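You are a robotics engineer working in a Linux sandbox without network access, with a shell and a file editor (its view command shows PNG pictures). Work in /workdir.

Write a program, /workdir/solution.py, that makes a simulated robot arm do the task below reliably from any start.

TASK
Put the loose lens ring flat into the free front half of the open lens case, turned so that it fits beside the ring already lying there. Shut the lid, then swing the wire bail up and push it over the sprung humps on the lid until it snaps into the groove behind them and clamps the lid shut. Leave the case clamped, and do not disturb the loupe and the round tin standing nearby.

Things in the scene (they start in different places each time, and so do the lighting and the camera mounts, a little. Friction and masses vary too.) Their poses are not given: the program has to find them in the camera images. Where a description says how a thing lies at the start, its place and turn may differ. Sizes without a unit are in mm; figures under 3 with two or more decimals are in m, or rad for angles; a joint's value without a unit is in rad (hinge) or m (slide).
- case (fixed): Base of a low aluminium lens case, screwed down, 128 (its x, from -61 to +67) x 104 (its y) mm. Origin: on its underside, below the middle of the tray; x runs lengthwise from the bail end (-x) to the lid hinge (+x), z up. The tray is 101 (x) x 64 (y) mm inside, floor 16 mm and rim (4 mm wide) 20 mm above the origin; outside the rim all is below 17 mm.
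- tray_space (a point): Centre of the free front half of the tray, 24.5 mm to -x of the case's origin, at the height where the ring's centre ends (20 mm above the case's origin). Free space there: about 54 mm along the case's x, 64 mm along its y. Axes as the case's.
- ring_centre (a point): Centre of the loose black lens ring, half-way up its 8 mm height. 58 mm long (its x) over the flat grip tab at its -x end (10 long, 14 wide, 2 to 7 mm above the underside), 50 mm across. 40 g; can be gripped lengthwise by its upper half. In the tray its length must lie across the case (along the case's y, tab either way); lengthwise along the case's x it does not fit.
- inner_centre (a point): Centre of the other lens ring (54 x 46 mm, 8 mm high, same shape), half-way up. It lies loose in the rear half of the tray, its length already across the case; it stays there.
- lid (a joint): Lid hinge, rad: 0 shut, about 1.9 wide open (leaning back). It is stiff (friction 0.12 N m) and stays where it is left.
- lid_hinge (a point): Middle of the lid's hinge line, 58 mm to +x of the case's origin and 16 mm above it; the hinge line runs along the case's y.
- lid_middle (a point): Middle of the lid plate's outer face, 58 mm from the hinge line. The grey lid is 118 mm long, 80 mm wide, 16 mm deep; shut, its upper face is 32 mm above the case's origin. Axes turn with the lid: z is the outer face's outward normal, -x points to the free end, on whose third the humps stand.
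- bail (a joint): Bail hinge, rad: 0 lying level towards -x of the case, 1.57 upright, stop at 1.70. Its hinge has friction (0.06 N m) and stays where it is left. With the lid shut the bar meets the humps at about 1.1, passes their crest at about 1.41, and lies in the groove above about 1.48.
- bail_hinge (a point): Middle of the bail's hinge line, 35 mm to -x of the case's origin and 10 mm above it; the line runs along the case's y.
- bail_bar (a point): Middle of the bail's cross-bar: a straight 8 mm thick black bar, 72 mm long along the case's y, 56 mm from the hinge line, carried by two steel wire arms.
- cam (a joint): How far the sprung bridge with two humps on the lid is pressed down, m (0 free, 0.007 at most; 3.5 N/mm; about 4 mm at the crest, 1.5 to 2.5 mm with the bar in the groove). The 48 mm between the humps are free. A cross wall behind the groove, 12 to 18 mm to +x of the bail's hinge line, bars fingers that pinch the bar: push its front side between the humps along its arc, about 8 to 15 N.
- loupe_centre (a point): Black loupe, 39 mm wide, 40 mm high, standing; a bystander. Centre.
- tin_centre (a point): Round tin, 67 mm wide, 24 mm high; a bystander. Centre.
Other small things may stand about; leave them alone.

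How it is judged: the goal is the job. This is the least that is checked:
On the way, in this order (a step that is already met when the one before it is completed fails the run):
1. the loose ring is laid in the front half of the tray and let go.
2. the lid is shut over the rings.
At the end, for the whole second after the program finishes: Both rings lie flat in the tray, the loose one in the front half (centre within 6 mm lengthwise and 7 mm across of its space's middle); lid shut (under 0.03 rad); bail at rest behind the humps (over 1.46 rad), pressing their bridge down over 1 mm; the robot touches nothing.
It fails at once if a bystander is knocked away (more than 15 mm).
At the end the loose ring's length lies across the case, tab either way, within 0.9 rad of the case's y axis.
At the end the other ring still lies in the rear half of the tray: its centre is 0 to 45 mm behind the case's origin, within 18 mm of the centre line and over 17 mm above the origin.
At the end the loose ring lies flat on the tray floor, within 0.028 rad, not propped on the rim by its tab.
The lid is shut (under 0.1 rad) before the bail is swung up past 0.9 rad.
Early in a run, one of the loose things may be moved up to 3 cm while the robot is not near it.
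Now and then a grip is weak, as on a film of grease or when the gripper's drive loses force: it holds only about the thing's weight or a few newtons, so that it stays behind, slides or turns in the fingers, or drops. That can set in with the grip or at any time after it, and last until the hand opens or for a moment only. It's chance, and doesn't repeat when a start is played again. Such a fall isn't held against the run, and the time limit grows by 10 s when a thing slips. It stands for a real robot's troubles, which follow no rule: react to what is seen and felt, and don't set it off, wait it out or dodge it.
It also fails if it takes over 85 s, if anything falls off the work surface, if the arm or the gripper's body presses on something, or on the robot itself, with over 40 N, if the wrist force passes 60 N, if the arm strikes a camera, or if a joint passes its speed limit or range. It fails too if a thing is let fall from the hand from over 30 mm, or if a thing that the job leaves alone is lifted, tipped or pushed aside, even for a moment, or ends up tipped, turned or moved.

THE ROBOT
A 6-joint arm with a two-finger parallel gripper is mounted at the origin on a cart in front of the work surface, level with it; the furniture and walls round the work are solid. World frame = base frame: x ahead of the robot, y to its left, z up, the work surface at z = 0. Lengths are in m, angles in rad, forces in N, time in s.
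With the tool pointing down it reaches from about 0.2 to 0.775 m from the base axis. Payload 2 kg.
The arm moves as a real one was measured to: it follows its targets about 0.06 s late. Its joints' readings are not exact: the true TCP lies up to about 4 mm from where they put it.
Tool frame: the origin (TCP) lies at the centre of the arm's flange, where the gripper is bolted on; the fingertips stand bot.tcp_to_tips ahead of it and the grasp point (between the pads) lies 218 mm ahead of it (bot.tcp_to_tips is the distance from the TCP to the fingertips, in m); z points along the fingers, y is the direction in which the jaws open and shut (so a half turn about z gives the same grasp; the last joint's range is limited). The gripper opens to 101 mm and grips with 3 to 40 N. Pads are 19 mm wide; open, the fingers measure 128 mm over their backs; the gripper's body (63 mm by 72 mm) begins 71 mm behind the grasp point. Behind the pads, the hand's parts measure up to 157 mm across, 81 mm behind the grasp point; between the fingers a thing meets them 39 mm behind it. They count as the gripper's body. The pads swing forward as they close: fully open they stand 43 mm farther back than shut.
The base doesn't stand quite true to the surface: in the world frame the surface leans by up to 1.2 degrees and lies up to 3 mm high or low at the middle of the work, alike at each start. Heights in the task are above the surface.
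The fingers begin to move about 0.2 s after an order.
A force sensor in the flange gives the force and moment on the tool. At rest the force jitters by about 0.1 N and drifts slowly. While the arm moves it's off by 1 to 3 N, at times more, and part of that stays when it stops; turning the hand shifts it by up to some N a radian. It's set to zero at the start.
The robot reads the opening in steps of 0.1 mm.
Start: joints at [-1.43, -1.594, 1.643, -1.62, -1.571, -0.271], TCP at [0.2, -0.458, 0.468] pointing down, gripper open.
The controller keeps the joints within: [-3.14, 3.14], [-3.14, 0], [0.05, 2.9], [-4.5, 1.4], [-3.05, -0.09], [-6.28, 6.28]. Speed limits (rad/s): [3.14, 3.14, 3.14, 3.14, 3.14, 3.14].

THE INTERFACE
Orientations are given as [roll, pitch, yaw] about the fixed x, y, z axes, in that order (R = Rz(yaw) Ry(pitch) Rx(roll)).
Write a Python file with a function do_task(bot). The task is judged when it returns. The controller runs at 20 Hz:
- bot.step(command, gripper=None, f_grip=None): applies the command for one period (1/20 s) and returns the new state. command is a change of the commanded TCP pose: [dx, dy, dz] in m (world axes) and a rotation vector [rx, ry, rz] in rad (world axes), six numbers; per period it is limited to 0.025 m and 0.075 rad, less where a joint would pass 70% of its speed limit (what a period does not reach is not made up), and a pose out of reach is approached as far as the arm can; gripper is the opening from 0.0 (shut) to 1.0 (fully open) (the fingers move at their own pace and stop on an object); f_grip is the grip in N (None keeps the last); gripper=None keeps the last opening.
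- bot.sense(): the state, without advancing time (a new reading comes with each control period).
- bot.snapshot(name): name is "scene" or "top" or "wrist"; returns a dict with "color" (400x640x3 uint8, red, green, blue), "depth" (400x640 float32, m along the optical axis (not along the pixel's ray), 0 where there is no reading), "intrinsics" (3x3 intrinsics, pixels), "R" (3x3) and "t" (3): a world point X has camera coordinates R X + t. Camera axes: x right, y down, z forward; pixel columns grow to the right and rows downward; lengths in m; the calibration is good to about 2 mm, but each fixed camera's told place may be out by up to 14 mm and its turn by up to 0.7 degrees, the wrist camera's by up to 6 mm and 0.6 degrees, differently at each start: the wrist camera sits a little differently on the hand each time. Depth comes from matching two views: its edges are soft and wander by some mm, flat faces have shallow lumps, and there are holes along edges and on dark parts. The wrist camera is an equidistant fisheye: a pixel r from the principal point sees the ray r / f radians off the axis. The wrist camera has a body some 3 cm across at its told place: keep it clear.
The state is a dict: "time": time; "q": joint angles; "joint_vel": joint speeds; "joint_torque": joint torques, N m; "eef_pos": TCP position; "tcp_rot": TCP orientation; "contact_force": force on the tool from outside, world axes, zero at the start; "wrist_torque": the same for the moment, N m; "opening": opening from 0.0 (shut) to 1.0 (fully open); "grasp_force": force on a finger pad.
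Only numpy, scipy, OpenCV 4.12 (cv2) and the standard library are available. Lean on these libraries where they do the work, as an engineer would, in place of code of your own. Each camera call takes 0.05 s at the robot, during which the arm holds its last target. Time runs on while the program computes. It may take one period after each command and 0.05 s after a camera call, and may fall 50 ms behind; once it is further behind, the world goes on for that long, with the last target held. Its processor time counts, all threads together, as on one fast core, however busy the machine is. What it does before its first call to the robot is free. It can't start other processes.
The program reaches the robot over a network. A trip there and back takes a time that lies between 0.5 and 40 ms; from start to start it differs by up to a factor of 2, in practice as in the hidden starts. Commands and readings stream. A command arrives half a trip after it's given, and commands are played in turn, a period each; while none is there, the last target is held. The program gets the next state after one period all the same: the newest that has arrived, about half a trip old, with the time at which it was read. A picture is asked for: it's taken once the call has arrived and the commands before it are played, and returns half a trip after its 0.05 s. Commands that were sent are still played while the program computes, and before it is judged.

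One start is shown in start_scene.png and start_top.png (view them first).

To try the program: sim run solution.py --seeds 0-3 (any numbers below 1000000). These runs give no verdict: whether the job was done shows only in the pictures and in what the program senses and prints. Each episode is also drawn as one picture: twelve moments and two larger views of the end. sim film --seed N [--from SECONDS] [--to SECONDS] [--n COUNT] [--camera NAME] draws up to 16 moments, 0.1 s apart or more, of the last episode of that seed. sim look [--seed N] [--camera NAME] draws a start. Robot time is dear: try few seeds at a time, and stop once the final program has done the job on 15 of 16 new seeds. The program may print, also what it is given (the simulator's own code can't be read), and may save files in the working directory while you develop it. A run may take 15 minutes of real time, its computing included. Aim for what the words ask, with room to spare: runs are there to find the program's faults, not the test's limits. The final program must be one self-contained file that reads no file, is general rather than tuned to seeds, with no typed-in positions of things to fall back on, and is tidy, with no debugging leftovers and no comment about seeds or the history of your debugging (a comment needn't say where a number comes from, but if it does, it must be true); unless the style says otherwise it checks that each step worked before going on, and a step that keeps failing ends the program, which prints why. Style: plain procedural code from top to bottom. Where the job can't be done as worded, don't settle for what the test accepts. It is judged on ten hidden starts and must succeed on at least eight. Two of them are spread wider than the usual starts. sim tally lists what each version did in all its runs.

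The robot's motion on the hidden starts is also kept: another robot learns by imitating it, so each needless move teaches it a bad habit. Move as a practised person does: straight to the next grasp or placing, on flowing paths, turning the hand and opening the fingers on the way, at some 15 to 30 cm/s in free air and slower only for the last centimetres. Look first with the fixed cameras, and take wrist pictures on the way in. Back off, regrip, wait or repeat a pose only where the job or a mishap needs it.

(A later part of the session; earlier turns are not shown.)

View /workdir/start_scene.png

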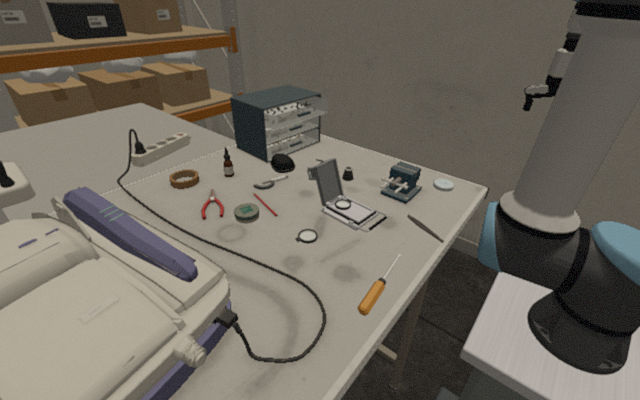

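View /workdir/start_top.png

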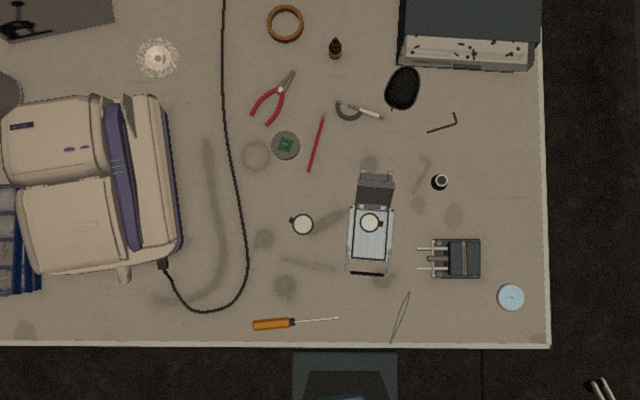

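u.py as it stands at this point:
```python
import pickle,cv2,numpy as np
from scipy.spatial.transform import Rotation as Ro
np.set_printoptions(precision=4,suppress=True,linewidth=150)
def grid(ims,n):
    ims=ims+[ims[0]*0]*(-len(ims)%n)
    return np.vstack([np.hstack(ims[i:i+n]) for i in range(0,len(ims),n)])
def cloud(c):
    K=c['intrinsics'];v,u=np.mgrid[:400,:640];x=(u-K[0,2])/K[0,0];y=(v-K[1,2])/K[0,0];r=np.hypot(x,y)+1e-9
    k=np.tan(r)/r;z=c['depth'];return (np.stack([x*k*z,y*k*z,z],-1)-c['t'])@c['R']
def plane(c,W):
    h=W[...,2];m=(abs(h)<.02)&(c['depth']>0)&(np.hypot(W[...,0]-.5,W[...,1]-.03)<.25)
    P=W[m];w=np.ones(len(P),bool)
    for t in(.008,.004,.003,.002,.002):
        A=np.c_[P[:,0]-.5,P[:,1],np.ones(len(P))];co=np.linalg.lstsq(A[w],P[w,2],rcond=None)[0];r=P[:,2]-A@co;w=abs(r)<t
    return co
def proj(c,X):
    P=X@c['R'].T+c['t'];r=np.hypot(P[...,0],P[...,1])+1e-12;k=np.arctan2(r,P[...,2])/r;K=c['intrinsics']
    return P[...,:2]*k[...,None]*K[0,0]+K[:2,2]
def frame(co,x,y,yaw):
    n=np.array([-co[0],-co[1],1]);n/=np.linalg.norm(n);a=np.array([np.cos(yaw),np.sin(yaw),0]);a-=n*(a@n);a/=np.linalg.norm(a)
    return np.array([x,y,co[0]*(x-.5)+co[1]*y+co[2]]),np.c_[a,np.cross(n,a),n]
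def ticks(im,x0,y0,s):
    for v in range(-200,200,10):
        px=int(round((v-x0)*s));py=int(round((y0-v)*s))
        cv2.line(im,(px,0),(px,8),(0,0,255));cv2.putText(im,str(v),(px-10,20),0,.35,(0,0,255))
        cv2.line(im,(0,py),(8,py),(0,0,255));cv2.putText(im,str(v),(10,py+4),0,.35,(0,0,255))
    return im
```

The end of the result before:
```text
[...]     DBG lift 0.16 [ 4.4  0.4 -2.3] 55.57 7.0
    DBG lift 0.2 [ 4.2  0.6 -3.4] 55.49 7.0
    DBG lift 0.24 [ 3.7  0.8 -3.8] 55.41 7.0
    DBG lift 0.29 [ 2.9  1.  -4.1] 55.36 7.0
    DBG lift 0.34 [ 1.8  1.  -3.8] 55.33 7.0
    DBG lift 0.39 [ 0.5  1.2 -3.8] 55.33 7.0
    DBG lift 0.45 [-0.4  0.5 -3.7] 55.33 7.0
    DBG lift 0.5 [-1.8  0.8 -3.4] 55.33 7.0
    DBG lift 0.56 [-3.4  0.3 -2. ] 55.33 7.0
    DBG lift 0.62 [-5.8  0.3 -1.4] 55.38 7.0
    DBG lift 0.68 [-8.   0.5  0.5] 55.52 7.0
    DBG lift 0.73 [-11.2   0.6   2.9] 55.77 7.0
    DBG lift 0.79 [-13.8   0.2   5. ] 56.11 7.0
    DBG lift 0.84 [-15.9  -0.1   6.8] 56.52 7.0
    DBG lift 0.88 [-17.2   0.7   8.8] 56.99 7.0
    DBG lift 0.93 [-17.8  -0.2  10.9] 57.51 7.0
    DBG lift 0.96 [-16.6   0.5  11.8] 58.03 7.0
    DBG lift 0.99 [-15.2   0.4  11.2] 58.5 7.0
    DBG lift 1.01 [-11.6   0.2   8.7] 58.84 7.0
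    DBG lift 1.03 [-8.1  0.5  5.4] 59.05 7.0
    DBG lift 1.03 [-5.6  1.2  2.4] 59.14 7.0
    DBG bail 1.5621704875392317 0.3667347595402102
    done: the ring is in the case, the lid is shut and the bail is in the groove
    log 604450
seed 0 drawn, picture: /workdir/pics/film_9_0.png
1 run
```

View /workdir/pics/film_9_0.png

```bash
cd /workdir; cat > show.py <<'E'
import sys
from u import *
log,shots=pickle.load(open(f'data/r{sys.argv[1]}.pkl','rb'))
cv2.imwrite('a.png',grid([cv2.convertScaleAbs(d['color'][...,::-1],alpha=1.3) for n,d,s in shots[2:]],3))
print([(n,round(s['time'],2)) for n,d,s in shots])
if len(sys.argv)>2:
  for c,g,s in log:
    if float(sys.argv[2])<=s['time']<=float(sys.argv[3]):
      R=Ro.from_euler('xyz',s['tcp_rot']);print('%.2f'%s['time'],((s['eef_pos']+R.apply([0,0,.2335]))*1e3).round(1),'v%3d w%.2f'%(np.linalg.norm(c[:3])*2e4,np.linalg.norm(c[3:])*20),s['contact_force'].round(1),'%.1f %.1f'%(s['opening']*101,s['grasp_force']))
E
python3 show.py 604450 0 20
```

View /workdir/a.png

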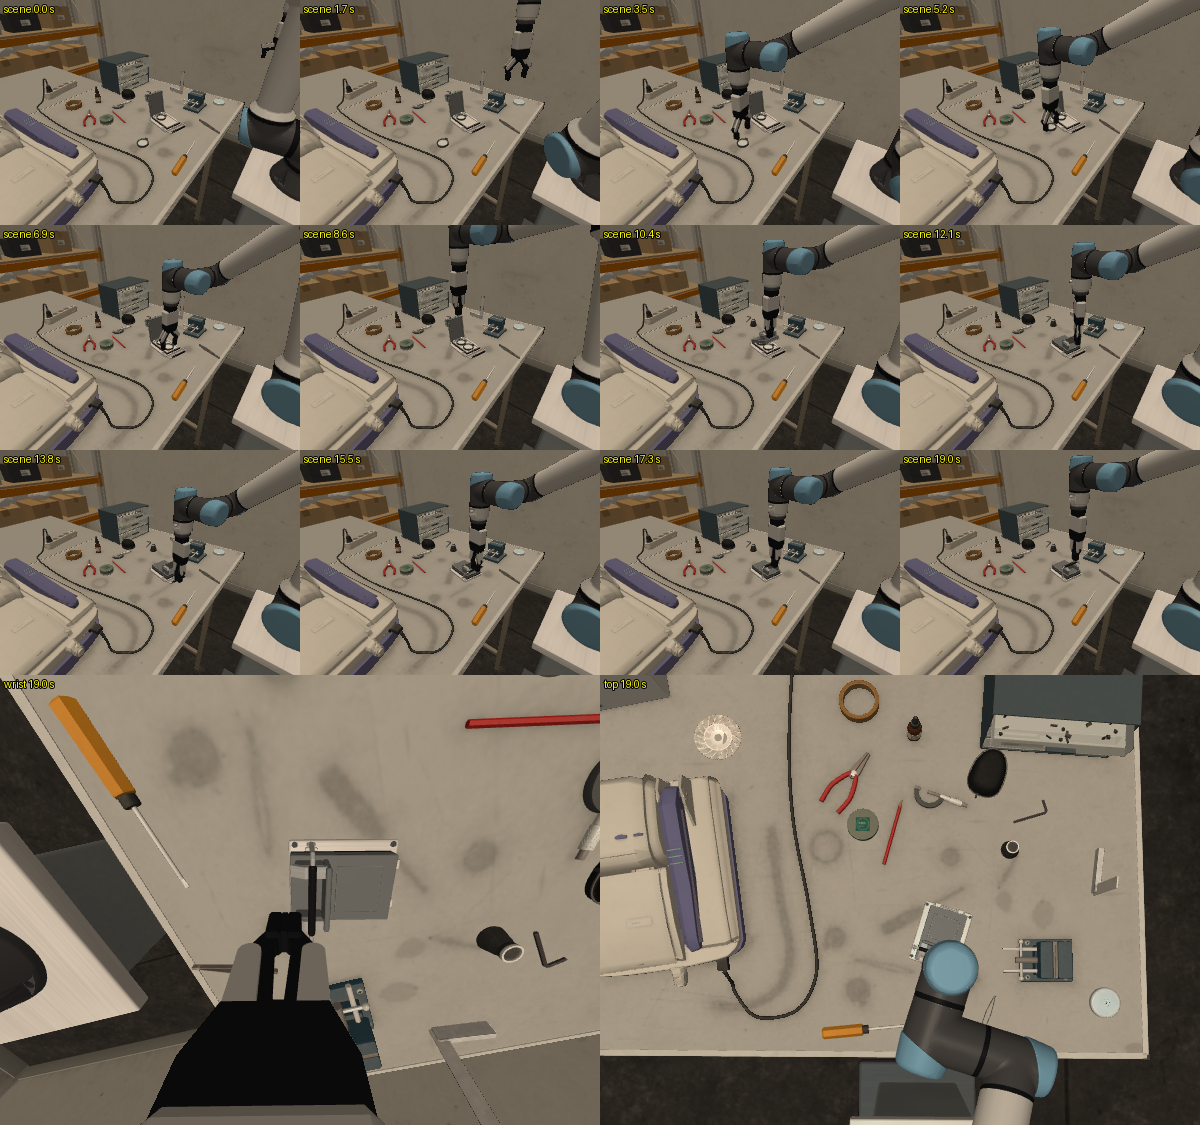

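```text
[('wrist', 0.07), ('top', 0.16), ('wrist', 3.2), ('wrist', 5.89), ('wrist', 7.69), ('wrist', 8.58), ('wrist', 12.57), ('wrist', 17.68)]
0.26 [ 200.1 -458.2  235. ] v 63 w0.01 [-0.1  0.2  0.1] 101.1 0.0
0.31 [ 200.5 -457.5  235. ] v 63 w0.01 [-0.8 -1.2  0.1] 101.1 0.0
0.36 [ 201.6 -455.2  234.8] v 63 w0.01 [-0.5 -0.2  0. ] 101.1 0.0
0.41 [ 203.1 -452.5  234.9] v 94 w0.02 [-0.7 -0.5  0.2] 101.1 0.0
0.46 [ 204.8 -449.3  234.9] v152 w0.04 [-0.8 -1.3  0.2] 100.7 0.0
0.51 [ 207.2 -444.8  234.9] v191 w0.08 [-1.1 -0.9 -0.4] 97.9 0.0
0.56 [ 210.7 -438.1  234.8] v224 w0.12 [-1.2 -0.4 -0.6] 94.1 0.0
0.61 [ 215.2 -429.6  234.7] v258 w0.18 [-0.8 -0.7  0.2] 89.4 0.0
0.66 [ 220.5 -419.6  234.7] v289 w0.25 [-1.1 -0.3 -0. ] 83.9 0.0
0.71 [ 226.6 -408.1  234.6] v299 w0.31 [-1.7 -0.9  0.1] 77.7 0.0
0.76 [ 233.3 -395.5  234.4] v299 w0.36 [-2.2 -1.2  0.3] 70.7 0.0
0.81 [ 240.2 -382.4  234.2] v299 w0.41 [-1.5 -0.6 -0.2] 68.1 0.0
0.86 [ 247.2 -369.1  234. ] v299 w0.46 [-0.5 -1.4 -0.2] 68.0 0.0
0.91 [ 254.2 -355.9  233.7] v300 w0.50 [-1.4 -0.6 -0.8] 68.0 0.0
0.96 [ 261.2 -342.7  233.3] v300 w0.54 [-2.1 -0.2 -0.4] 68.0 0.0
1.01 [ 268.2 -329.5  232.8] v300 w0.58 [-1.3  0.3 -0.6] 68.0 0.0
1.06 [ 275.1 -316.3  232.3] v300 w0.61 [-2.3  0.6 -0.1] 68.0 0.0
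1.11 [ 282.1 -303.1  231.8] v300 w0.64 [-2.1  0.5 -0.7] 68.0 0.0
1.16 [ 289.1 -289.9  231.1] v300 w0.67 [-2.5 -0.   0.1] 68.0 0.0
1.21 [ 296.  -276.7  230.4] v301 w0.70 [-2.3  0.6 -0.4] 68.0 0.0
1.26 [ 303.  -263.6  229.7] v301 w0.72 [-3.5  0.1  0. ] 68.0 0.0
1.31 [ 309.9 -250.4  228.8] v301 w0.74 [-5.   0.5 -0.5] 68.0 0.0
1.36 [ 316.9 -237.2  227.9] v301 w0.76 [-4.3  1.3 -0.9] 68.0 0.0
1.41 [ 323.8 -224.   226.9] v301 w0.78 [-4.5  0.8 -0.5] 68.0 0.0
1.46 [ 330.8 -210.9  225.8] v301 w0.79 [-4.7 -0.7 -0.8] 68.0 0.0
1.51 [ 337.7 -197.7  224.7] v301 w0.80 [-4.6 -0.1 -0.5] 68.0 0.0
1.56 [ 344.7 -184.6  223.4] v301 w0.81 [-6.5 -0.1 -0. ] 68.0 0.0
1.61 [ 351.6 -171.4  222. ] v301 w0.81 [-6.   0.2  0.2] 68.0 0.0
1.66 [ 358.6 -158.3  220.5] v302 w0.81 [-6.4 -0.5  0.1] 68.0 0.0
1.71 [ 365.5 -145.2  219. ] v302 w0.81 [-6.4 -0.8 -0.2] 68.0 0.0
1.76 [ 372.4 -132.   217.3] v302 w0.80 [-7.5 -0.8 -0.9] 68.0 0.0
1.81 [ 379.3 -118.9  215.5] v302 w0.80 [-7.8 -1.1 -0.6] 68.0 0.0
1.86 [ 386.2 -105.8  213.5] v302 w0.79 [-7.5 -2.4 -0.3] 68.0 0.0
1.91 [393.1 -92.8 211.4] v302 w0.77 [-8.1 -2.2 -0.2] 68.0 0.0
1.96 [400.  -79.7 209.2] v301 w0.76 [-8.1 -2.8 -0.2] 68.0 0.0
2.01 [406.9 -66.7 206.8] v301 w0.74 [-8.9 -2.7  0.2] 68.0 0.0
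2.06 [413.7 -53.7 204.2] v301 w0.72 [-9.4 -2.7 -0.1] 68.0 0.0
2.11 [420.6 -40.7 201.4] v301 w0.69 [-9.6 -2.5 -0.1] 68.0 0.0
2.16 [427.4 -27.8 198.4] v301 w0.67 [-10.3  -2.9  -0.5] 68.0 0.0
2.21 [434.2 -14.9 195.1] v301 w0.64 [-12.   -3.3   0.1] 68.0 0.0
2.26 [441.   -2.1 191.6] v301 w0.60 [-10.2  -3.4   0.5] 68.0 0.0
2.31 [447.7  10.7 187.8] v301 w0.57 [-10.4  -3.4   0.9] 68.0 0.0
2.36 [454.4  23.4 183.7] v300 w0.53 [-11.5  -3.8  -0.4] 68.0 0.0
2.41 [461.1  36.  179.3] v300 w0.49 [-10.6  -4.6  -0.2] 68.0 0.0
2.46 [467.7  48.5 174.4] v300 w0.44 [-11.2  -4.6  -0.3] 68.0 0.0
2.51 [474.2  60.8 169.1] v300 w0.40 [-12.   -5.6  -0.3] 68.0 0.0
2.56 [480.6  73.  163.2] v299 w0.35 [-11.3  -5.    0.7] 68.0 0.0
2.61 [486.9  84.9 156.8] v299 w0.30 [-11.4  -5.6   0.1] 68.0 0.0
2.66 [493.   96.5 149.7] v299 w0.24 [-11.7  -5.2   0.4] 68.0 0.0
2.71 [498.9 107.6 141.7] v298 w0.18 [-11.6  -4.9  -0.3] 68.0 0.0
2.76 [504.5 118.2 132.8] v285 w0.12 [-10.7  -4.4  -0.4] 68.0 0.0
2.81 [509.6 127.9 123. ] v262 w0.06 [-11.4  -5.4   0. ] 68.0 0.0
2.86 [514.  136.2 112.4] v239 w0.01 [-11.7  -5.3   0.5] 68.0 0.0
2.91 [517.3 142.8 101.5] v205 w0.00 [-10.9  -5.8  -0. ] 68.0 0.0
2.96 [519.7 147.6  91. ] v170 w0.00 [-11.7  -5.    0.1] 68.0 0.0
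3.01 [521.2 150.6  81.4] v136 w0.00 [-12.5  -6.   -0.4] 68.0 0.0
3.06 [522.1 152.4  73.1] v101 w0.00 [-10.9  -5.3  -0.3] 68.0 0.0
3.11 [522.5 153.2  66.4] v 68 w0.00 [-11.2  -4.9  -0.7] 68.0 0.0
3.25 [522.6 153.6  58. ] v 63 w0.01 [-11.8  -5.9   0.2] 68.0 0.0
3.30 [522.8 153.5  57.4] v 95 w0.04 [-11.7  -5.7   1.1] 68.0 0.0
3.35 [522.6 153.3  54.8] v114 w0.08 [-11.8  -6.2   1.4] 68.0 0.0
3.40 [521.9 153.1  50.2] v114 w0.11 [-12.3  -5.8   0.9] 68.0 0.0
3.45 [521.1 152.9  44.6] v114 w0.12 [-12.2  -5.6   0.9] 68.0 0.0
3.50 [520.3 152.6  38.9] v114 w0.12 [-11.7  -5.2  -0.2] 68.0 0.0
3.55 [519.8 152.4  33.2] v114 w0.11 [-11.9  -6.2  -0.4] 68.0 0.0
3.60 [519.3 152.3  27.5] v114 w0.08 [-12.5  -6.2  -0.8] 68.0 0.0
3.65 [519.  152.2  21.8] v114 w0.04 [-12.3  -5.8  -0.2] 68.0 0.0
3.70 [518.7 152.1  16.1] v113 w0.00 [-12.   -6.2   0.1] 68.0 0.0
3.75 [518.5 152.   10.4] v 90 w0.00 [-12.1  -5.9  -0.6] 68.0 0.0
3.80 [518.3 151.9   4.9] v 58 w0.00 [-11.9  -6.5   0. ] 68.0 0.0
3.85 [518.2 151.9   0.5] v 27 w0.00 [-12.2  -6.3  -0.2] 68.0 0.0
3.90 [518.1 151.9  -2.4] v 10 w0.00 [-11.9  -6.4  -0.8] 68.0 0.0
3.95 [518.1 151.9  -3.9] v 10 w0.00 [-12.3  -5.8  -0.4] 68.0 0.0
4.00 [518.2 151.9  -4.5] v 10 w0.00 [-12.7  -5.5   0. ] 68.0 0.0
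4.05 [518.3 151.9  -5. ] v 10 w0.00 [-12.2  -5.7  -0. ] 68.0 0.0
4.10 [518.3 151.9  -5.5] v 10 w0.00 [-12.2  -5.9   0.2] 68.0 0.0
4.15 [518.3 151.9  -5.9] v  8 w0.00 [-12.3  -5.5   0.3] 68.0 0.0
4.20 [518.3 151.9  -6.4] v  0 w0.00 [-12.   -5.6   0.3] 68.0 0.0
4.25 [518.3 151.9  -6.8] v  0 w0.00 [-11.7  -5.8   0.1] 68.0 0.0
4.30 [518.2 151.9  -6.9] v  0 w0.00 [-11.8  -5.8   0.1] 68.0 0.0
4.35 [518.3 151.9  -6.8] v  0 w0.00 [-11.8  -6.    0.2] 68.0 0.0
4.40 [518.3 151.9  -6.8] v  0 w0.00 [-11.9  -5.8   0.1] 67.5 0.0
4.45 [518.3 151.9  -6.8] v  0 w0.00 [-11.8  -5.7  -0.3] 61.9 0.0
4.50 [518.4 151.9  -6.7] v  0 w0.00 [-12.5  -6.1   6.2] 57.7 14.3
4.55 [518.5 151.9  -6.6] v  0 w0.00 [-12.2  -6.    4.1] 57.7 14.5
4.60 [518.5 151.9  -6.6] v 25 w0.00 [-12.2  -6.    3.8] 57.7 14.5
4.65 [518.4 151.9  -6.3] v 42 w0.00 [-11.8  -6.   -1. ] 57.6 16.1
4.70 [518.1 151.9  -5.3] v 83 w0.00 [-12.2  -6.   -0.7] 57.6 16.1
4.75 [518.  151.7  -3. ] v118 w0.01 [-12.1  -6.6  -1.3] 57.6 16.1
4.80 [518.  151.3   1.1] v151 w0.09 [-12.3  -5.8  -2. ] 57.6 16.1
4.85 [518. 150.   7.] v167 w0.20 [-11.9  -6.3  -1.8] 57.6 16.1
4.90 [518.1 147.5  14. ] v172 w0.31 [-11.7  -5.5  -0.9] 57.6 16.1
4.95 [518.2 143.4  21.3] v189 w0.44 [-11.5  -5.1  -0.7] 57.6 16.1
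5.00 [518.2 137.6  28. ] v211 w0.60 [-11.6  -5.2  -0.5] 57.6 16.1
5.05 [518.  130.1  34. ] v213 w0.70 [-11.8  -4.9  -0.6] 57.6 16.1
5.10 [517.8 120.9  39.1] v212 w0.77 [-12.5  -4.5  -0.9] 57.6 16.1
5.15 [517.4 110.9  43.2] v212 w0.82 [-13.1  -4.9  -0.8] 57.6 16.1
5.20 [517.  100.6  46.3] v212 w0.84 [-11.1  -4.9  -1.3] 57.6 16.1
5.25 [516.4  90.   48.7] v212 w0.84 [-11.2  -5.8  -0.1] 57.6 16.1
5.30 [515.8  79.3  50.4] v212 w0.82 [-9.7 -3.6 -1.2] 57.6 16.1
5.35 [515.2  68.6  51.7] v213 w0.77 [-10.1  -3.1   0.6] 57.6 16.1
5.40 [514.5  57.8  52.6] v213 w0.70 [-10.7  -2.5  -1.8] 57.6 16.1
5.45 [513.8  47.1  53.1] v213 w0.61 [-10.2  -2.4  -0.2] 57.6 16.1
5.50 [513.   36.3  53.3] v214 w0.49 [-10.2  -2.8  -0.8] 57.6 16.1
5.55 [512.2  25.5  53.2] v204 w0.33 [-9.3 -1.5  0.7] 57.6 16.1
5.60 [511.3  14.8  52.7] v172 w0.17 [-9.4 -1.8 -0.1] 57.6 16.1
5.65 [510.5   4.9  51.7] v138 w0.05 [-9.6 -2.5  0.1] 57.6 16.1
5.70 [509.7  -3.5  50.5] v105 w0.00 [-8.9 -2.7 -0.5] 57.6 16.1
5.75 [509.1 -10.2  48.9] v 70 w0.00 [-8.7 -2.7 -0.2] 57.6 16.1
5.80 [508.6 -14.9  47. ] v 42 w0.00 [-9.  -2.4 -0.7] 57.6 16.1
5.94 [508.  -18.6  42.9] v 43 w0.01 [-8.7 -2.3 -1. ] 57.6 16.1
5.99 [508.1 -18.8  42.5] v 75 w0.08 [-8.2 -1.3  0.1] 57.6 16.1
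6.04 [507.6 -19.4  40.7] v107 w0.16 [-8.4 -1.9  0.4] 57.6 16.1
6.09 [506.8 -20.4  37.4] v112 w0.15 [-8.3 -1.5 -0.4] 57.6 16.1
6.14 [505.8 -21.4  32.7] v 85 w0.04 [-9.1 -2.   0.2] 57.6 16.1
6.19 [504.9 -22.   27.5] v 55 w0.00 [-9.3 -3.1 -0.8] 57.6 16.1
6.24 [504.4 -22.4  23.4] v 25 w0.00 [-9.8 -2.2 -1.4] 57.6 16.1
6.29 [504.3 -22.5  20.7] v 11 w0.00 [-9.3 -2.4 -1. ] 57.6 16.1
6.34 [504.3 -22.5  19.3] v 11 w0.00 [-8.9 -1.9 -0.9] 57.6 16.1
6.39 [504.4 -22.5  18.6] v 11 w0.00 [-8.8 -2.3 -0.4] 57.6 16.1
6.44 [504.5 -22.5  18.1] v 11 w0.00 [-9.1 -1.9 -0.4] 57.6 16.1
6.49 [504.5 -22.5  17.6] v 11 w0.00 [-9.  -2.  -0.4] 57.6 16.1
6.54 [504.5 -22.5  17. ] v 11 w0.00 [-9.2 -2.1 -0.2] 57.6 16.1
6.59 [504.5 -22.5  16.5] v 11 w0.00 [-9.1 -1.9 -0.5] 57.6 16.1
6.64 [504.5 -22.5  15.9] v 11 w0.00 [-9.  -2.1 -0.1] 57.6 16.1
6.69 [504.5 -22.5  15.4] v 11 w0.00 [-8.9 -1.8 -0.3] 57.6 16.1
6.74 [504.5 -22.5  14.8] v 11 w0.00 [-9.2 -1.7 -0.4] 57.6 16.1
6.79 [504.5 -22.5  14.3] v  9 w0.00 [-9.3 -1.9 -0.5] 57.6 16.1
6.84 [504.4 -22.5  13.7] v  0 w0.00 [-9.4 -1.8 -0.7] 57.6 16.1
6.89 [504.4 -22.5  13.3] v  0 w0.00 [-9.2 -1.9 -0.3] 57.6 16.1
6.94 [504.4 -22.5  13.3] v  0 w0.00 [-9.9 -1.4  0.7] 57.6 16.7
6.99 [504.4 -22.5  13.3] v  0 w0.00 [-9.5 -1.4  0.4] 57.6 16.5
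7.04 [504.4 -22.5  13.3] v  0 w0.00 [-9.4 -1.5 -0.1] 58.0 6.0
7.09 [504.5 -22.5  13.3] v  0 w0.00 [-9.6 -1.5  0.2] 63.7 0.0
7.14 [504.5 -22.5  13.3] v  0 w0.00 [-9.2 -1.7  0.3] 67.8 0.0
7.19 [504.5 -22.5  13.3] v 15 w0.00 [-9.2 -1.6  0.2] 68.0 0.0
7.24 [504.4 -22.5  13.5] v 45 w0.00 [-9.  -1.5 -0.5] 68.0 0.0
7.29 [504.3 -22.5  14.4] v 75 w0.00 [-9.5 -1.9 -1. ] 68.0 0.0
7.34 [504.3 -22.5  16.7] v105 w0.00 [-8.8 -2.6 -1.1] 68.0 0.0
7.39 [504.2 -22.5  20.5] v135 w0.00 [-9.1 -2.  -0.5] 68.0 0.0
7.44 [504.2 -22.5  25.8] v163 w0.00 [-9.3 -1.9 -1.6] 68.0 0.0
7.49 [504.3 -22.5  32.7] v149 w0.00 [-9.2 -1.5 -0.3] 68.0 0.0
7.54 [504.4 -22.5  40.5] v119 w0.00 [-8.9 -1.3 -0.6] 68.0 0.0
7.59 [504.6 -22.6  48. ] v 89 w0.00 [-8.9 -2.  -0.2] 68.0 0.0
7.74 [504.9 -22.6  58.7] v 92 w0.00 [-8.9 -1.8 -0.3] 68.0 0.0
7.79 [504.4 -22.5  59.5] v123 w0.00 [-9.  -1.5 -2.4] 68.0 0.0
7.84 [504.2 -22.3  63.4] v155 w0.00 [-8.9 -2.  -1. ] 68.0 0.0
7.89 [504.6 -22.4  69.5] v186 w0.00 [-8.7 -1.7 -1. ] 68.0 0.0
7.94 [505.2 -22.4  77.4] v218 w0.00 [-9.7 -2.  -0.8] 67.5 0.0
7.99 [506.5 -22.6  86.8] v237 w0.00 [-10.1  -2.6  -1.6] 61.9 0.0
8.04 [508.7 -23.1  97.4] v233 w0.00 [-9.4 -1.5 -1.3] 55.6 0.0
8.09 [512.1 -23.9 108.7] v216 w0.00 [-9.7 -1.4  0. ] 49.2 0.0
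8.14 [516.7 -25.  119.4] v204 w0.00 [-10.1  -2.1   0.3] 42.8 0.0
8.19 [522.2 -26.5 128.7] v199 w0.00 [-9.5 -1.6  0.5] 36.5 0.0
8.24 [528.5 -28.2 136.6] v202 w0.00 [-9.5 -2.1  0.4] 30.1 0.0
8.29 [535.8 -30.2 143.2] v212 w0.00 [-9.2 -2.2 -0. ] 23.7 0.0
8.34 [544.1 -32.6 148.6] v220 w0.00 [-10.   -2.4   1. ] 17.4 0.0
8.39 [553.5 -35.3 152.7] v193 w0.00 [-9.8 -2.1  0.7] 11.0 0.0
8.44 [563.3 -38.2 155.5] v161 w0.00 [-9.5 -2.4  0.4] 4.7 0.0
8.49 [572.3 -40.8 157. ] v130 w0.00 [-8.8 -2.   0.5] 0.2 0.0
8.63 [585.9 -44.9 157.3] v126 w0.00 [-8.7 -2.8 -0.9] -0.0 0.0
8.68 [587.3 -45.2 157.3] v156 w0.00 [-11.3  -1.7  -0.9] -0.0 0.0
8.73 [592.7 -46.7 157.7] v182 w0.00 [-9.2 -1.5  0.3] -0.0 0.0
8.78 [600.2 -48.9 157.4] v184 w0.00 [-8.8 -1.8  0.5] -0.0 0.0
8.83 [608.7 -51.5 155.9] v173 w0.00 [-9.5 -2.   0.1] -0.0 0.0
8.88 [617.  -54.  153.2] v162 w0.00 [-9.1 -2.  -0.2] -0.0 0.0
8.93 [624.3 -56.3 149.2] v154 w0.00 [-10.   -2.4   0.4] -0.0 0.0
8.98 [630.5 -58.2 144.3] v143 w0.00 [-9.  -2.6  1. ] -0.0 0.0
9.03 [635.4 -59.7 138.6] v117 w0.00 [-8.6 -3.1  1.1] -0.0 0.0
9.08 [638.7 -60.7 132.5] v 86 w0.00 [-9.4 -2.7  0.2] -0.0 0.0
9.13 [640.3 -61.3 127. ] v 57 w0.00 [-8.5 -2.2 -0.2] -0.0 0.0
9.18 [640.6 -61.5 122.8] v 44 w0.00 [-8.6 -2.5 -0.2] -0.0 0.0
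9.23 [639.7 -61.2 120. ] v 62 w0.00 [-9.  -2.3 -0.7] -0.0 0.0
9.28 [637.8 -60.6 118.8] v 70 w0.00 [-8.3 -2.4 -0.2] -0.0 0.0
9.33 [635.  -59.8 118.8] v 75 w0.00 [-8.3 -2.  -0.8] -0.0 0.0
9.38 [631.8 -58.8 119.7] v107 w0.00 [-8.5 -2.1 -0.7] -0.0 0.0
9.43 [628.2 -57.7 121.1] v139 w0.00 [-7.3 -2.3 -1.2] -0.0 0.5
9.48 [623.2 -56.2 122.7] v154 w0.00 [-6.4 -2.6 -1.7] -0.0 0.7
9.53 [616.9 -54.3 124.4] v154 w0.00 [-6.5 -2.5 -1.8] -0.0 0.7
9.58 [609.8 -52.2 125.9] v154 w0.00 [-7.3 -2.4 -1.2] -0.0 0.7
9.63 [602.4 -50.  127. ] v154 w0.00 [-6.8 -2.6 -1.2] -0.0 0.7
9.68 [595.  -47.8 127.5] v154 w0.00 [-6.8 -2.7 -1.1] -0.0 0.7
9.73 [587.6 -45.6 127.5] v154 w0.00 [-7.1 -2.3 -1.1] -0.0 0.6
9.78 [580.2 -43.4 126.9] v154 w0.00 [-7.5 -2.5 -0.8] -0.0 0.6
9.83 [572.9 -41.3 125.8] v154 w0.00 [-7.2 -2.  -0.3] -0.0 0.5
9.88 [565.6 -39.2 124.1] v154 w0.00 [-7.9 -2.8 -0.5] -0.0 0.5
9.93 [558.5 -37.1 121.9] v154 w0.00 [-8.4 -2.  -0.6] -0.0 0.5
9.98 [551.6 -35.1 119.2] v154 w0.00 [-8.2 -1.9 -0.7] -0.0 0.4
10.03 [544.8 -33.1 115.9] v154 w0.00 [-7.7 -0.9 -0.9] -0.0 0.4
10.08 [538.3 -31.2 112.2] v154 w0.00 [-7.6 -1.3  0.1] -0.0 0.4
10.13 [532.1 -29.4 107.9] v154 w0.00 [-7.  -2.  -0.8] -0.0 0.3
10.18 [526.1 -27.7 103.3] v154 w0.00 [-8.1 -1.8 -0.1] -0.0 0.3
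10.23 [520.5 -26.1  98.2] v154 w0.00 [-8.7 -1.8  0.3] -0.0 0.3
10.28 [515.3 -24.7  92.7] v154 w0.00 [-8.3 -2.4  0.1] -0.0 0.2
10.33 [510.4 -23.3  86.8] v154 w0.00 [-8.  -2.3 -0.2] -0.0 0.2
10.38 [505.9 -22.1  80.6] v154 w0.00 [-8.8 -2.2 -0.2] -0.0 0.2
10.43 [501.9 -21.   74.1] v154 w0.00 [-8.3 -2.3 -0.1] -0.0 0.2
10.48 [498.3 -20.   67.2] v152 w0.00 [-8.5 -2.2  0.5] -0.0 0.2
10.53 [495.2 -19.1  60.2] v126 w0.00 [-8.7 -2.7  0.5] 0.0 0.1
10.58 [492.6 -18.5  53.3] v 93 w0.00 [-9.  -2.3  0.1] 0.0 0.1
10.63 [490.7 -17.9  47.3] v 58 w0.00 [-8.5 -3.  -0.3] -0.0 0.0
10.68 [489.5 -17.6  42.9] v 31 w0.00 [-8.6 -2.1 -0.1] -0.0 0.0
10.73 [488.8 -17.5  40. ] v 10 w0.00 [-9.2 -2.3 -0.6] -0.0 0.0
10.78 [488.6 -17.5  38.5] v 10 w0.00 [-9.5 -2.3 -0. ] -0.0 0.0
10.83 [488.6 -17.4  37.8] v 10 w0.00 [-9.3 -2.2  0.3] -0.0 0.0
10.88 [488.5 -17.4  37.3] v 10 w0.00 [-9.2 -1.9  0.7] -0.0 0.0
10.93 [488.5 -17.4  36.9] v 10 w0.00 [-9.  -2.2 -0.2] -0.0 0.0
10.98 [488.4 -17.4  36.3] v  8 w0.00 [-8.7 -2.  -0.1] -0.0 0.0
11.03 [488.3 -17.4  35.9] v 18 w0.00 [-9.  -2.2 -0.1] -0.0 0.0
11.08 [488.1 -17.3  35.7] v 49 w0.00 [-9.1 -2.4 -1. ] -0.0 0.0
11.13 [487.9 -17.3  36.7] v 84 w0.00 [-9.1 -2.6 -0.9] -0.0 0.0
11.18 [487.4 -17.1  39.2] v118 w0.05 [-9.1 -2.1 -1.7] -0.0 0.0
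11.23 [486.4 -16.7  43.3] v112 w0.90 [-8.9 -1.8 -1.1] 0.5 0.0
11.28 [484.7 -16.2  48.6] v 80 w1.28 [-9.1 -2.4 -0.5] 6.1 0.0
11.33 [482.7 -15.5  53.5] v 61 w1.28 [-10.1  -2.6   0.1] 12.4 0.0
11.38 [480.7 -14.9  57.1] v 53 w1.28 [-10.2  -3.    0.2] 18.8 0.0
11.43 [478.9 -14.4  59.6] v 47 w1.28 [-8.8 -5.3 -2.6] 19.8 1.3
11.48 [477.2 -13.9  61.6] v 44 w1.28 [-10.8  -4.   -1.1] 19.9 0.0
11.53 [475.4 -13.3  63.2] v 42 w1.28 [-11.2  -4.8   0.1] 20.0 0.0
11.58 [473.8 -12.8  64.7] v 40 w1.28 [-11.5  -5.1  -0.5] 20.0 0.0
11.63 [472.2 -12.3  66. ] v 39 w1.28 [-12.1  -6.5   0.8] 20.0 0.0
11.68 [470.6 -11.8  67.1] v 38 w1.28 [-11.7  -7.    0.6] 20.0 0.0
11.73 [469.  -11.3  68.1] v 37 w1.28 [-11.5  -7.9  -0. ] 20.0 0.0
11.78 [467.4 -10.8  69. ] v 37 w1.28 [-11.6  -8.3  -0.2] 20.0 0.0
11.83 [465.7 -10.3  69.8] v 37 w1.28 [-12.9  -8.9  -0.5] 20.0 0.0
11.88 [464.   -9.8  70.4] v 37 w1.28 [-12.7  -9.9  -0.3] 20.0 0.0
11.93 [462.3  -9.3  71. ] v 37 w1.28 [-11.7 -10.2  -0. ] 20.0 0.0
11.98 [460.6  -8.8  71.5] v 38 w1.28 [-12.5 -11.    0. ] 20.0 0.0
12.03 [458.8  -8.3  71.8] v 39 w1.28 [-12.7 -11.6  -0.7] 20.0 0.0
12.08 [457.   -7.7  72. ] v 40 w1.28 [-12.4 -11.7   0.2] 20.0 0.0
12.13 [455.2  -7.2  72.1] v 42 w1.28 [-12.5 -12.7  -0.5] 20.0 0.0
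12.18 [453.2  -6.6  71.9] v 44 w1.28 [-12.1 -13.1  -0.1] 20.0 0.0
12.23 [451.2  -6.   71.5] v 47 w1.28 [-12.2 -13.7   0.6] 20.0 0.0
12.28 [449.2  -5.4  70.9] v 52 w1.28 [-11.8 -14.6  -0. ] 20.0 0.0
12.33 [447.1  -4.8  69.8] v 61 w1.28 [-11.4 -14.8   1.1] 20.0 0.0
12.38 [445.1  -4.3  68.2] v 79 w1.28 [-11.9 -15.7   0.1] 20.0 0.0
12.43 [443.1  -3.7  65.9] v 88 w0.83 [-11.  -15.8   0.7] 20.0 0.0
12.48 [441.5  -3.2  62.4] v 56 w0.16 [-10.6 -16.2   1.1] 20.0 0.0
12.62 [439.8  -2.8  55.5] v 51 w0.00 [-10.4 -17.1  -0.2] 20.0 0.0
12.68 [440.   -2.9  54.9] v 80 w0.00 [-10.4 -17.3   0.8] 20.0 0.0
12.72 [440.2  -3.   52.6] v106 w0.00 [-10.4 -17.1   1.2] 20.0 0.0
12.78 [440.2  -3.1  48.6] v110 w0.00 [-10.2 -16.8   0.3] 20.0 0.0
12.82 [440.1  -3.2  43.4] v110 w0.00 [-10.2 -17.5   0.4] 20.0 0.0
12.88 [440.   -3.2  37.9] v110 w0.00 [-10.9 -17.3   0.3] 20.0 0.0
12.93 [439.9  -3.3  32.4] v108 w0.00 [-10.2 -17.8  -0.1] 20.0 0.0
12.97 [439.9  -3.3  26.8] v 84 w0.00 [ -9.8 -17.7   0.4] 20.0 0.0
13.03 [439.8  -3.3  21.6] v 55 w0.00 [-10.5 -18.   -0.3] 20.0 0.0
13.07 [439.6  -3.3  17.5] v 25 w0.00 [ -9.9 -17.   -0.3] 20.0 0.0
13.12 [439.6  -3.3  14.8] v 10 w0.00 [-10.8 -17.3  -0. ] 20.0 0.0
13.18 [439.7  -3.3  13.5] v 10 w0.00 [-10.7 -17.1  -0.1] 20.0 0.0
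13.22 [439.7  -3.3  12.8] v 10 w0.00 [-10.7 -17.7   0.2] 20.0 0.0
13.28 [439.8  -3.3  12.3] v 10 w0.00 [-10.7 -17.6  -0.3] 20.0 0.0
13.32 [439.8  -3.3  11.8] v 10 w0.00 [-11.  -17.8   0.1] 20.0 0.0
13.38 [439.8  -3.4  11.3] v  8 w0.00 [-10.8 -17.3   0.1] 20.0 0.0
13.43 [439.8  -3.4  10.9] v  0 w0.00 [-11.1 -17.1   0.3] 20.0 0.0
13.47 [439.8  -3.3  10.5] v  0 w0.00 [-11.4 -17.3   0. ] 20.0 0.0
13.53 [439.8  -3.3  10.4] v  0 w0.00 [-11.1 -17.3   0.4] 20.0 0.0
13.57 [439.8  -3.4  10.4] v  0 w0.00 [-11.1 -17.3   0.1] 20.0 0.0
13.62 [439.8  -3.4  10.4] v  0 w0.00 [-11.2 -17.3   0.2] 19.6 0.0
13.68 [439.8  -3.4  10.5] v  0 w0.00 [-11.2 -17.1   0.1] 14.0 0.0
13.72 [440.   -3.4  10.5] v  0 w0.00 [ -0.8 -19.9  -1.9] 7.9 5.6
13.78 [440.4  -3.6  10.7] v  0 w0.00 [ -5.3 -18.4  -1.6] 7.0 11.6
13.82 [440.4  -3.6  10.7] v  0 w0.00 [ -5.2 -18.4  -1.5] 7.0 11.6
13.88 [440.4  -3.6  10.7] v  5 w0.00 [ -5.4 -18.4  -1.5] 7.0 11.6
13.93 [440.4  -3.6  10.8] v 15 w0.00 [ -5.1 -18.7  -2.3] 7.0 11.5
13.97 [440.4  -3.5  11.1] v 24 w0.00 [ -6.4 -18.2  -2.2] 7.0 11.5
14.03 [440.5  -3.6  11.7] v 32 w0.00 [ -6.6 -18.   -3.4] 7.0 11.4
14.07 [440.7  -3.6  12.9] v 39 w0.00 [ -7.  -17.6  -3.7] 7.0 11.3
14.12 [440.9  -3.6  14.4] v 45 w0.00 [ -7.7 -17.3  -4.1] 7.0 11.3
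14.18 [441.2  -3.7  16.2] v 51 w0.00 [ -8.8 -17.   -3.7] 7.0 11.3
14.22 [441.7  -3.8  18.4] v 55 w0.00 [ -9.9 -16.4  -3.7] 7.0 11.2
14.28 [442.3  -3.9  20.8] v 59 w0.00 [-11.1 -16.8  -3.6] 7.0 11.2
14.32 [443.   -4.1  23.3] v 61 w0.00 [-12.2 -16.1  -3.3] 7.0 11.2
14.38 [443.9  -4.3  26. ] v 63 w0.00 [-14.  -16.1  -1.9] 7.0 11.2
14.43 [445.   -4.6  28.8] v 64 w0.00 [-16.2 -15.4  -1.3] 7.0 11.3
14.47 [446.2  -4.9  31.5] v 64 w0.00 [-18.3 -14.6   0.6] 7.0 11.4
14.53 [447.5  -5.2  34.2] v 63 w0.00 [-21.3 -13.6   3.1] 7.0 11.5
14.57 [449.   -5.6  36.8] v 62 w0.00 [-23.9 -13.2   5.2] 7.0 11.8
14.62 [450.6  -6.   39.4] v 60 w0.00 [-26.  -12.9   7. ] 7.0 12.0
14.68 [452.3  -6.5  41.9] v 57 w0.00 [-26.9 -11.7   9. ] 7.0 12.2
14.72 [454.   -7.   44.4] v 53 w0.00 [-27.8 -12.4  11.1] 7.0 12.0
14.78 [455.9  -7.5  46.7] v 48 w0.00 [-26.4 -12.1  12.1] 7.0 12.0
14.82 [457.7  -8.   48.8] v 42 w0.00 [-25.1 -12.5  11.4] 7.0 11.8
14.88 [459.4  -8.5  50.8] v 35 w0.00 [-21.8 -13.8   8.9] 7.0 11.5
14.93 [461.   -8.9  52.5] v 26 w0.00 [-18.4 -14.5   5.5] 7.0 11.0
14.97 [462.3  -9.3  53.8] v 16 w0.00 [-15.8 -14.6   2.5] 7.0 10.6
15.03 [463.3  -9.6  54.7] v  5 w0.00 [-13.9 -15.4   0.3] 7.0 10.3
15.07 [463.9  -9.8  55.3] v  0 w0.00 [-12.9 -15.7  -0.6] 7.0 10.2
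15.12 [464.2  -9.9  55.5] v  0 w0.00 [-12.9 -15.6  -1.1] 7.0 10.1
15.18 [464.2  -9.9  55.5] v  0 w0.00 [-12.6 -15.7  -0.9] 7.0 10.1
15.22 [464.2  -9.9  55.5] v  0 w0.00 [-12.6 -15.7  -0.7] 7.0 10.2
15.28 [464.2  -9.9  55.5] v  0 w0.00 [-11.6 -16.2  -1.6] 7.6 5.2
15.32 [464.4 -10.1  55.7] v  0 w0.00 [-10.9 -17.4   0.1] 13.1 0.0
15.38 [464.5 -10.1  55.7] v  0 w0.00 [-10.8 -17.4  -0.1] 14.9 0.0
15.43 [464.5 -10.1  55.7] v 17 w0.00 [-10.8 -17.5   0.1] 15.0 0.0
15.47 [464.4 -10.1  55.9] v 52 w0.00 [-11.  -17.5  -0.6] 15.0 0.0
15.53 [464.3 -10.1  57. ] v 86 w0.00 [-11.  -17.7  -1.2] 15.0 0.0
15.57 [464.3 -10.1  59.6] v 77 w0.00 [-10.5 -18.   -0.6] 15.0 0.0
15.62 [464.4 -10.1  63.5] v 48 w0.00 [ -9.4 -16.9  -0.3] 15.0 0.0
15.68 [464.4 -10.1  67.2] v 66 w0.00 [ -9.4 -17.3   0.2] 15.0 0.0
15.72 [463.4  -9.8  69.9] v 82 w0.00 [ -9.2 -17.3   0.1] 15.0 0.0
15.78 [460.9  -9.1  71.8] v 87 w0.00 [-10.  -17.   -0.5] 15.0 0.0
15.82 [457.4  -8.   73. ] v 86 w0.00 [-10.3 -17.5   0.2] 14.5 0.0
15.88 [453.4  -6.8  72.8] v 86 w0.00 [-10.3 -17.    0.6] 8.9 0.0
15.93 [449.7  -5.7  71.3] v 88 w0.00 [-10.1 -16.6  -0.4] 2.6 0.0
15.97 [446.6  -4.7  68.5] v 88 w0.00 [-10.7 -16.5   0.3] 0.1 0.0
16.02 [444.6  -4.1  64.7] v 77 w0.00 [-10.5 -17.9   0.5] 0.0 0.0
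16.07 [443.7  -3.9  60.4] v 56 w0.00 [-10.7 -17.1   0.2] -0.0 0.0
16.12 [444.1  -4.1  56.8] v 41 w0.00 [-10.9 -17.   -0.7] -0.0 0.0
16.18 [445.4  -4.5  54.5] v 25 w0.00 [-10.8 -17.2  -0.6] -0.0 0.0
16.23 [447.1  -5.   53.6] v 27 w0.00 [-10.3 -17.3  -0.2] -0.0 0.0
16.27 [448.2  -5.3  53.5] v 38 w0.00 [-20.9 -14.3  12. ] 0.0 5.4
16.32 [449.2  -5.6  54. ] v 39 w0.00 [-22.6 -14.2   9.7] 0.0 4.6
16.38 [451.2  -6.1  54.9] v 39 w0.00 [-15.6 -16.1   5. ] -0.0 2.5
16.43 [453.   -6.7  55.8] v 39 w0.00 [-16.3 -15.6   5.6] -0.0 2.8
16.48 [454.8  -7.2  56.6] v 39 w0.00 [-13.4 -15.8   3.1] -0.0 1.7
16.52 [456.5  -7.7  57.4] v 39 w0.00 [-13.5 -16.    2.9] -0.0 1.5
16.57 [458.3  -8.2  58. ] v 39 w0.00 [-13.3 -16.3   2.4] -0.0 1.4
16.62 [460.   -8.7  58.7] v 39 w0.00 [-15.  -15.7   3.8] -0.0 2.1
16.68 [461.8  -9.3  59.2] v 39 w0.00 [-16.4 -15.4   5.9] -0.0 2.9
16.73 [463.5  -9.7  59.7] v 39 w0.00 [-18.1 -14.7   7.3] -0.0 3.8
16.77 [465.2 -10.3  60.2] v 39 w0.00 [-20.  -14.7   9.6] -0.0 4.8
16.82 [466.9 -10.8  60.6] v 39 w0.00 [-21.5 -14.2  12.2] 0.0 5.9
16.88 [468.7 -11.3  60.9] v 39 w0.00 [-19.2 -15.    9.4] -0.0 4.5
16.93 [471.  -11.9  61.1] v 39 w0.00 [-11.1 -17.3   0.7] -0.0 0.6
16.98 [473.  -12.5  61.3] v 37 w0.00 [-12.4 -17.1   1.1] -0.0 0.7
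17.02 [474.9 -13.1  61.3] v 17 w0.00 [-12.5 -16.8   2. ] -0.0 0.8
17.07 [476.5 -13.6  61.4] v 16 w0.00 [-12.1 -16.2   2.5] -0.0 1.1
17.12 [477.  -13.8  61.4] v 47 w0.00 [-12.3 -16.5   2.5] -0.0 1.2
17.18 [476.3 -13.6  61.7] v 80 w0.00 [-10.2 -17.1  -0.3] -0.0 0.0
17.23 [474.6 -13.1  63.3] v113 w0.00 [-10.4 -17.7  -1.1] -0.0 0.0
17.27 [472.9 -12.5  66.9] v141 w0.00 [-10.  -17.5  -1.1] -0.0 0.0
17.32 [471.7 -12.1  72.4] v144 w0.00 [-11.  -17.3  -1.3] -0.0 0.0
17.38 [470.9 -11.8  79.3] v141 w0.00 [-10.7 -17.7  -1. ] -0.0 0.0
17.43 [470.5 -11.6  86.6] v114 w0.00 [-11.1 -17.2  -0.7] -0.0 0.0
17.48 [470.4 -11.4  93.5] v 81 w0.00 [-10.3 -16.9  -0.6] -0.0 0.0
17.52 [470.4 -11.4  99.1] v 48 w0.00 [-10.8 -16.6  -0.4] -0.0 0.0
17.57 [470.5 -11.4 103.2] v 16 w0.00 [-10.8 -16.9  -0.4] -0.0 0.0
```

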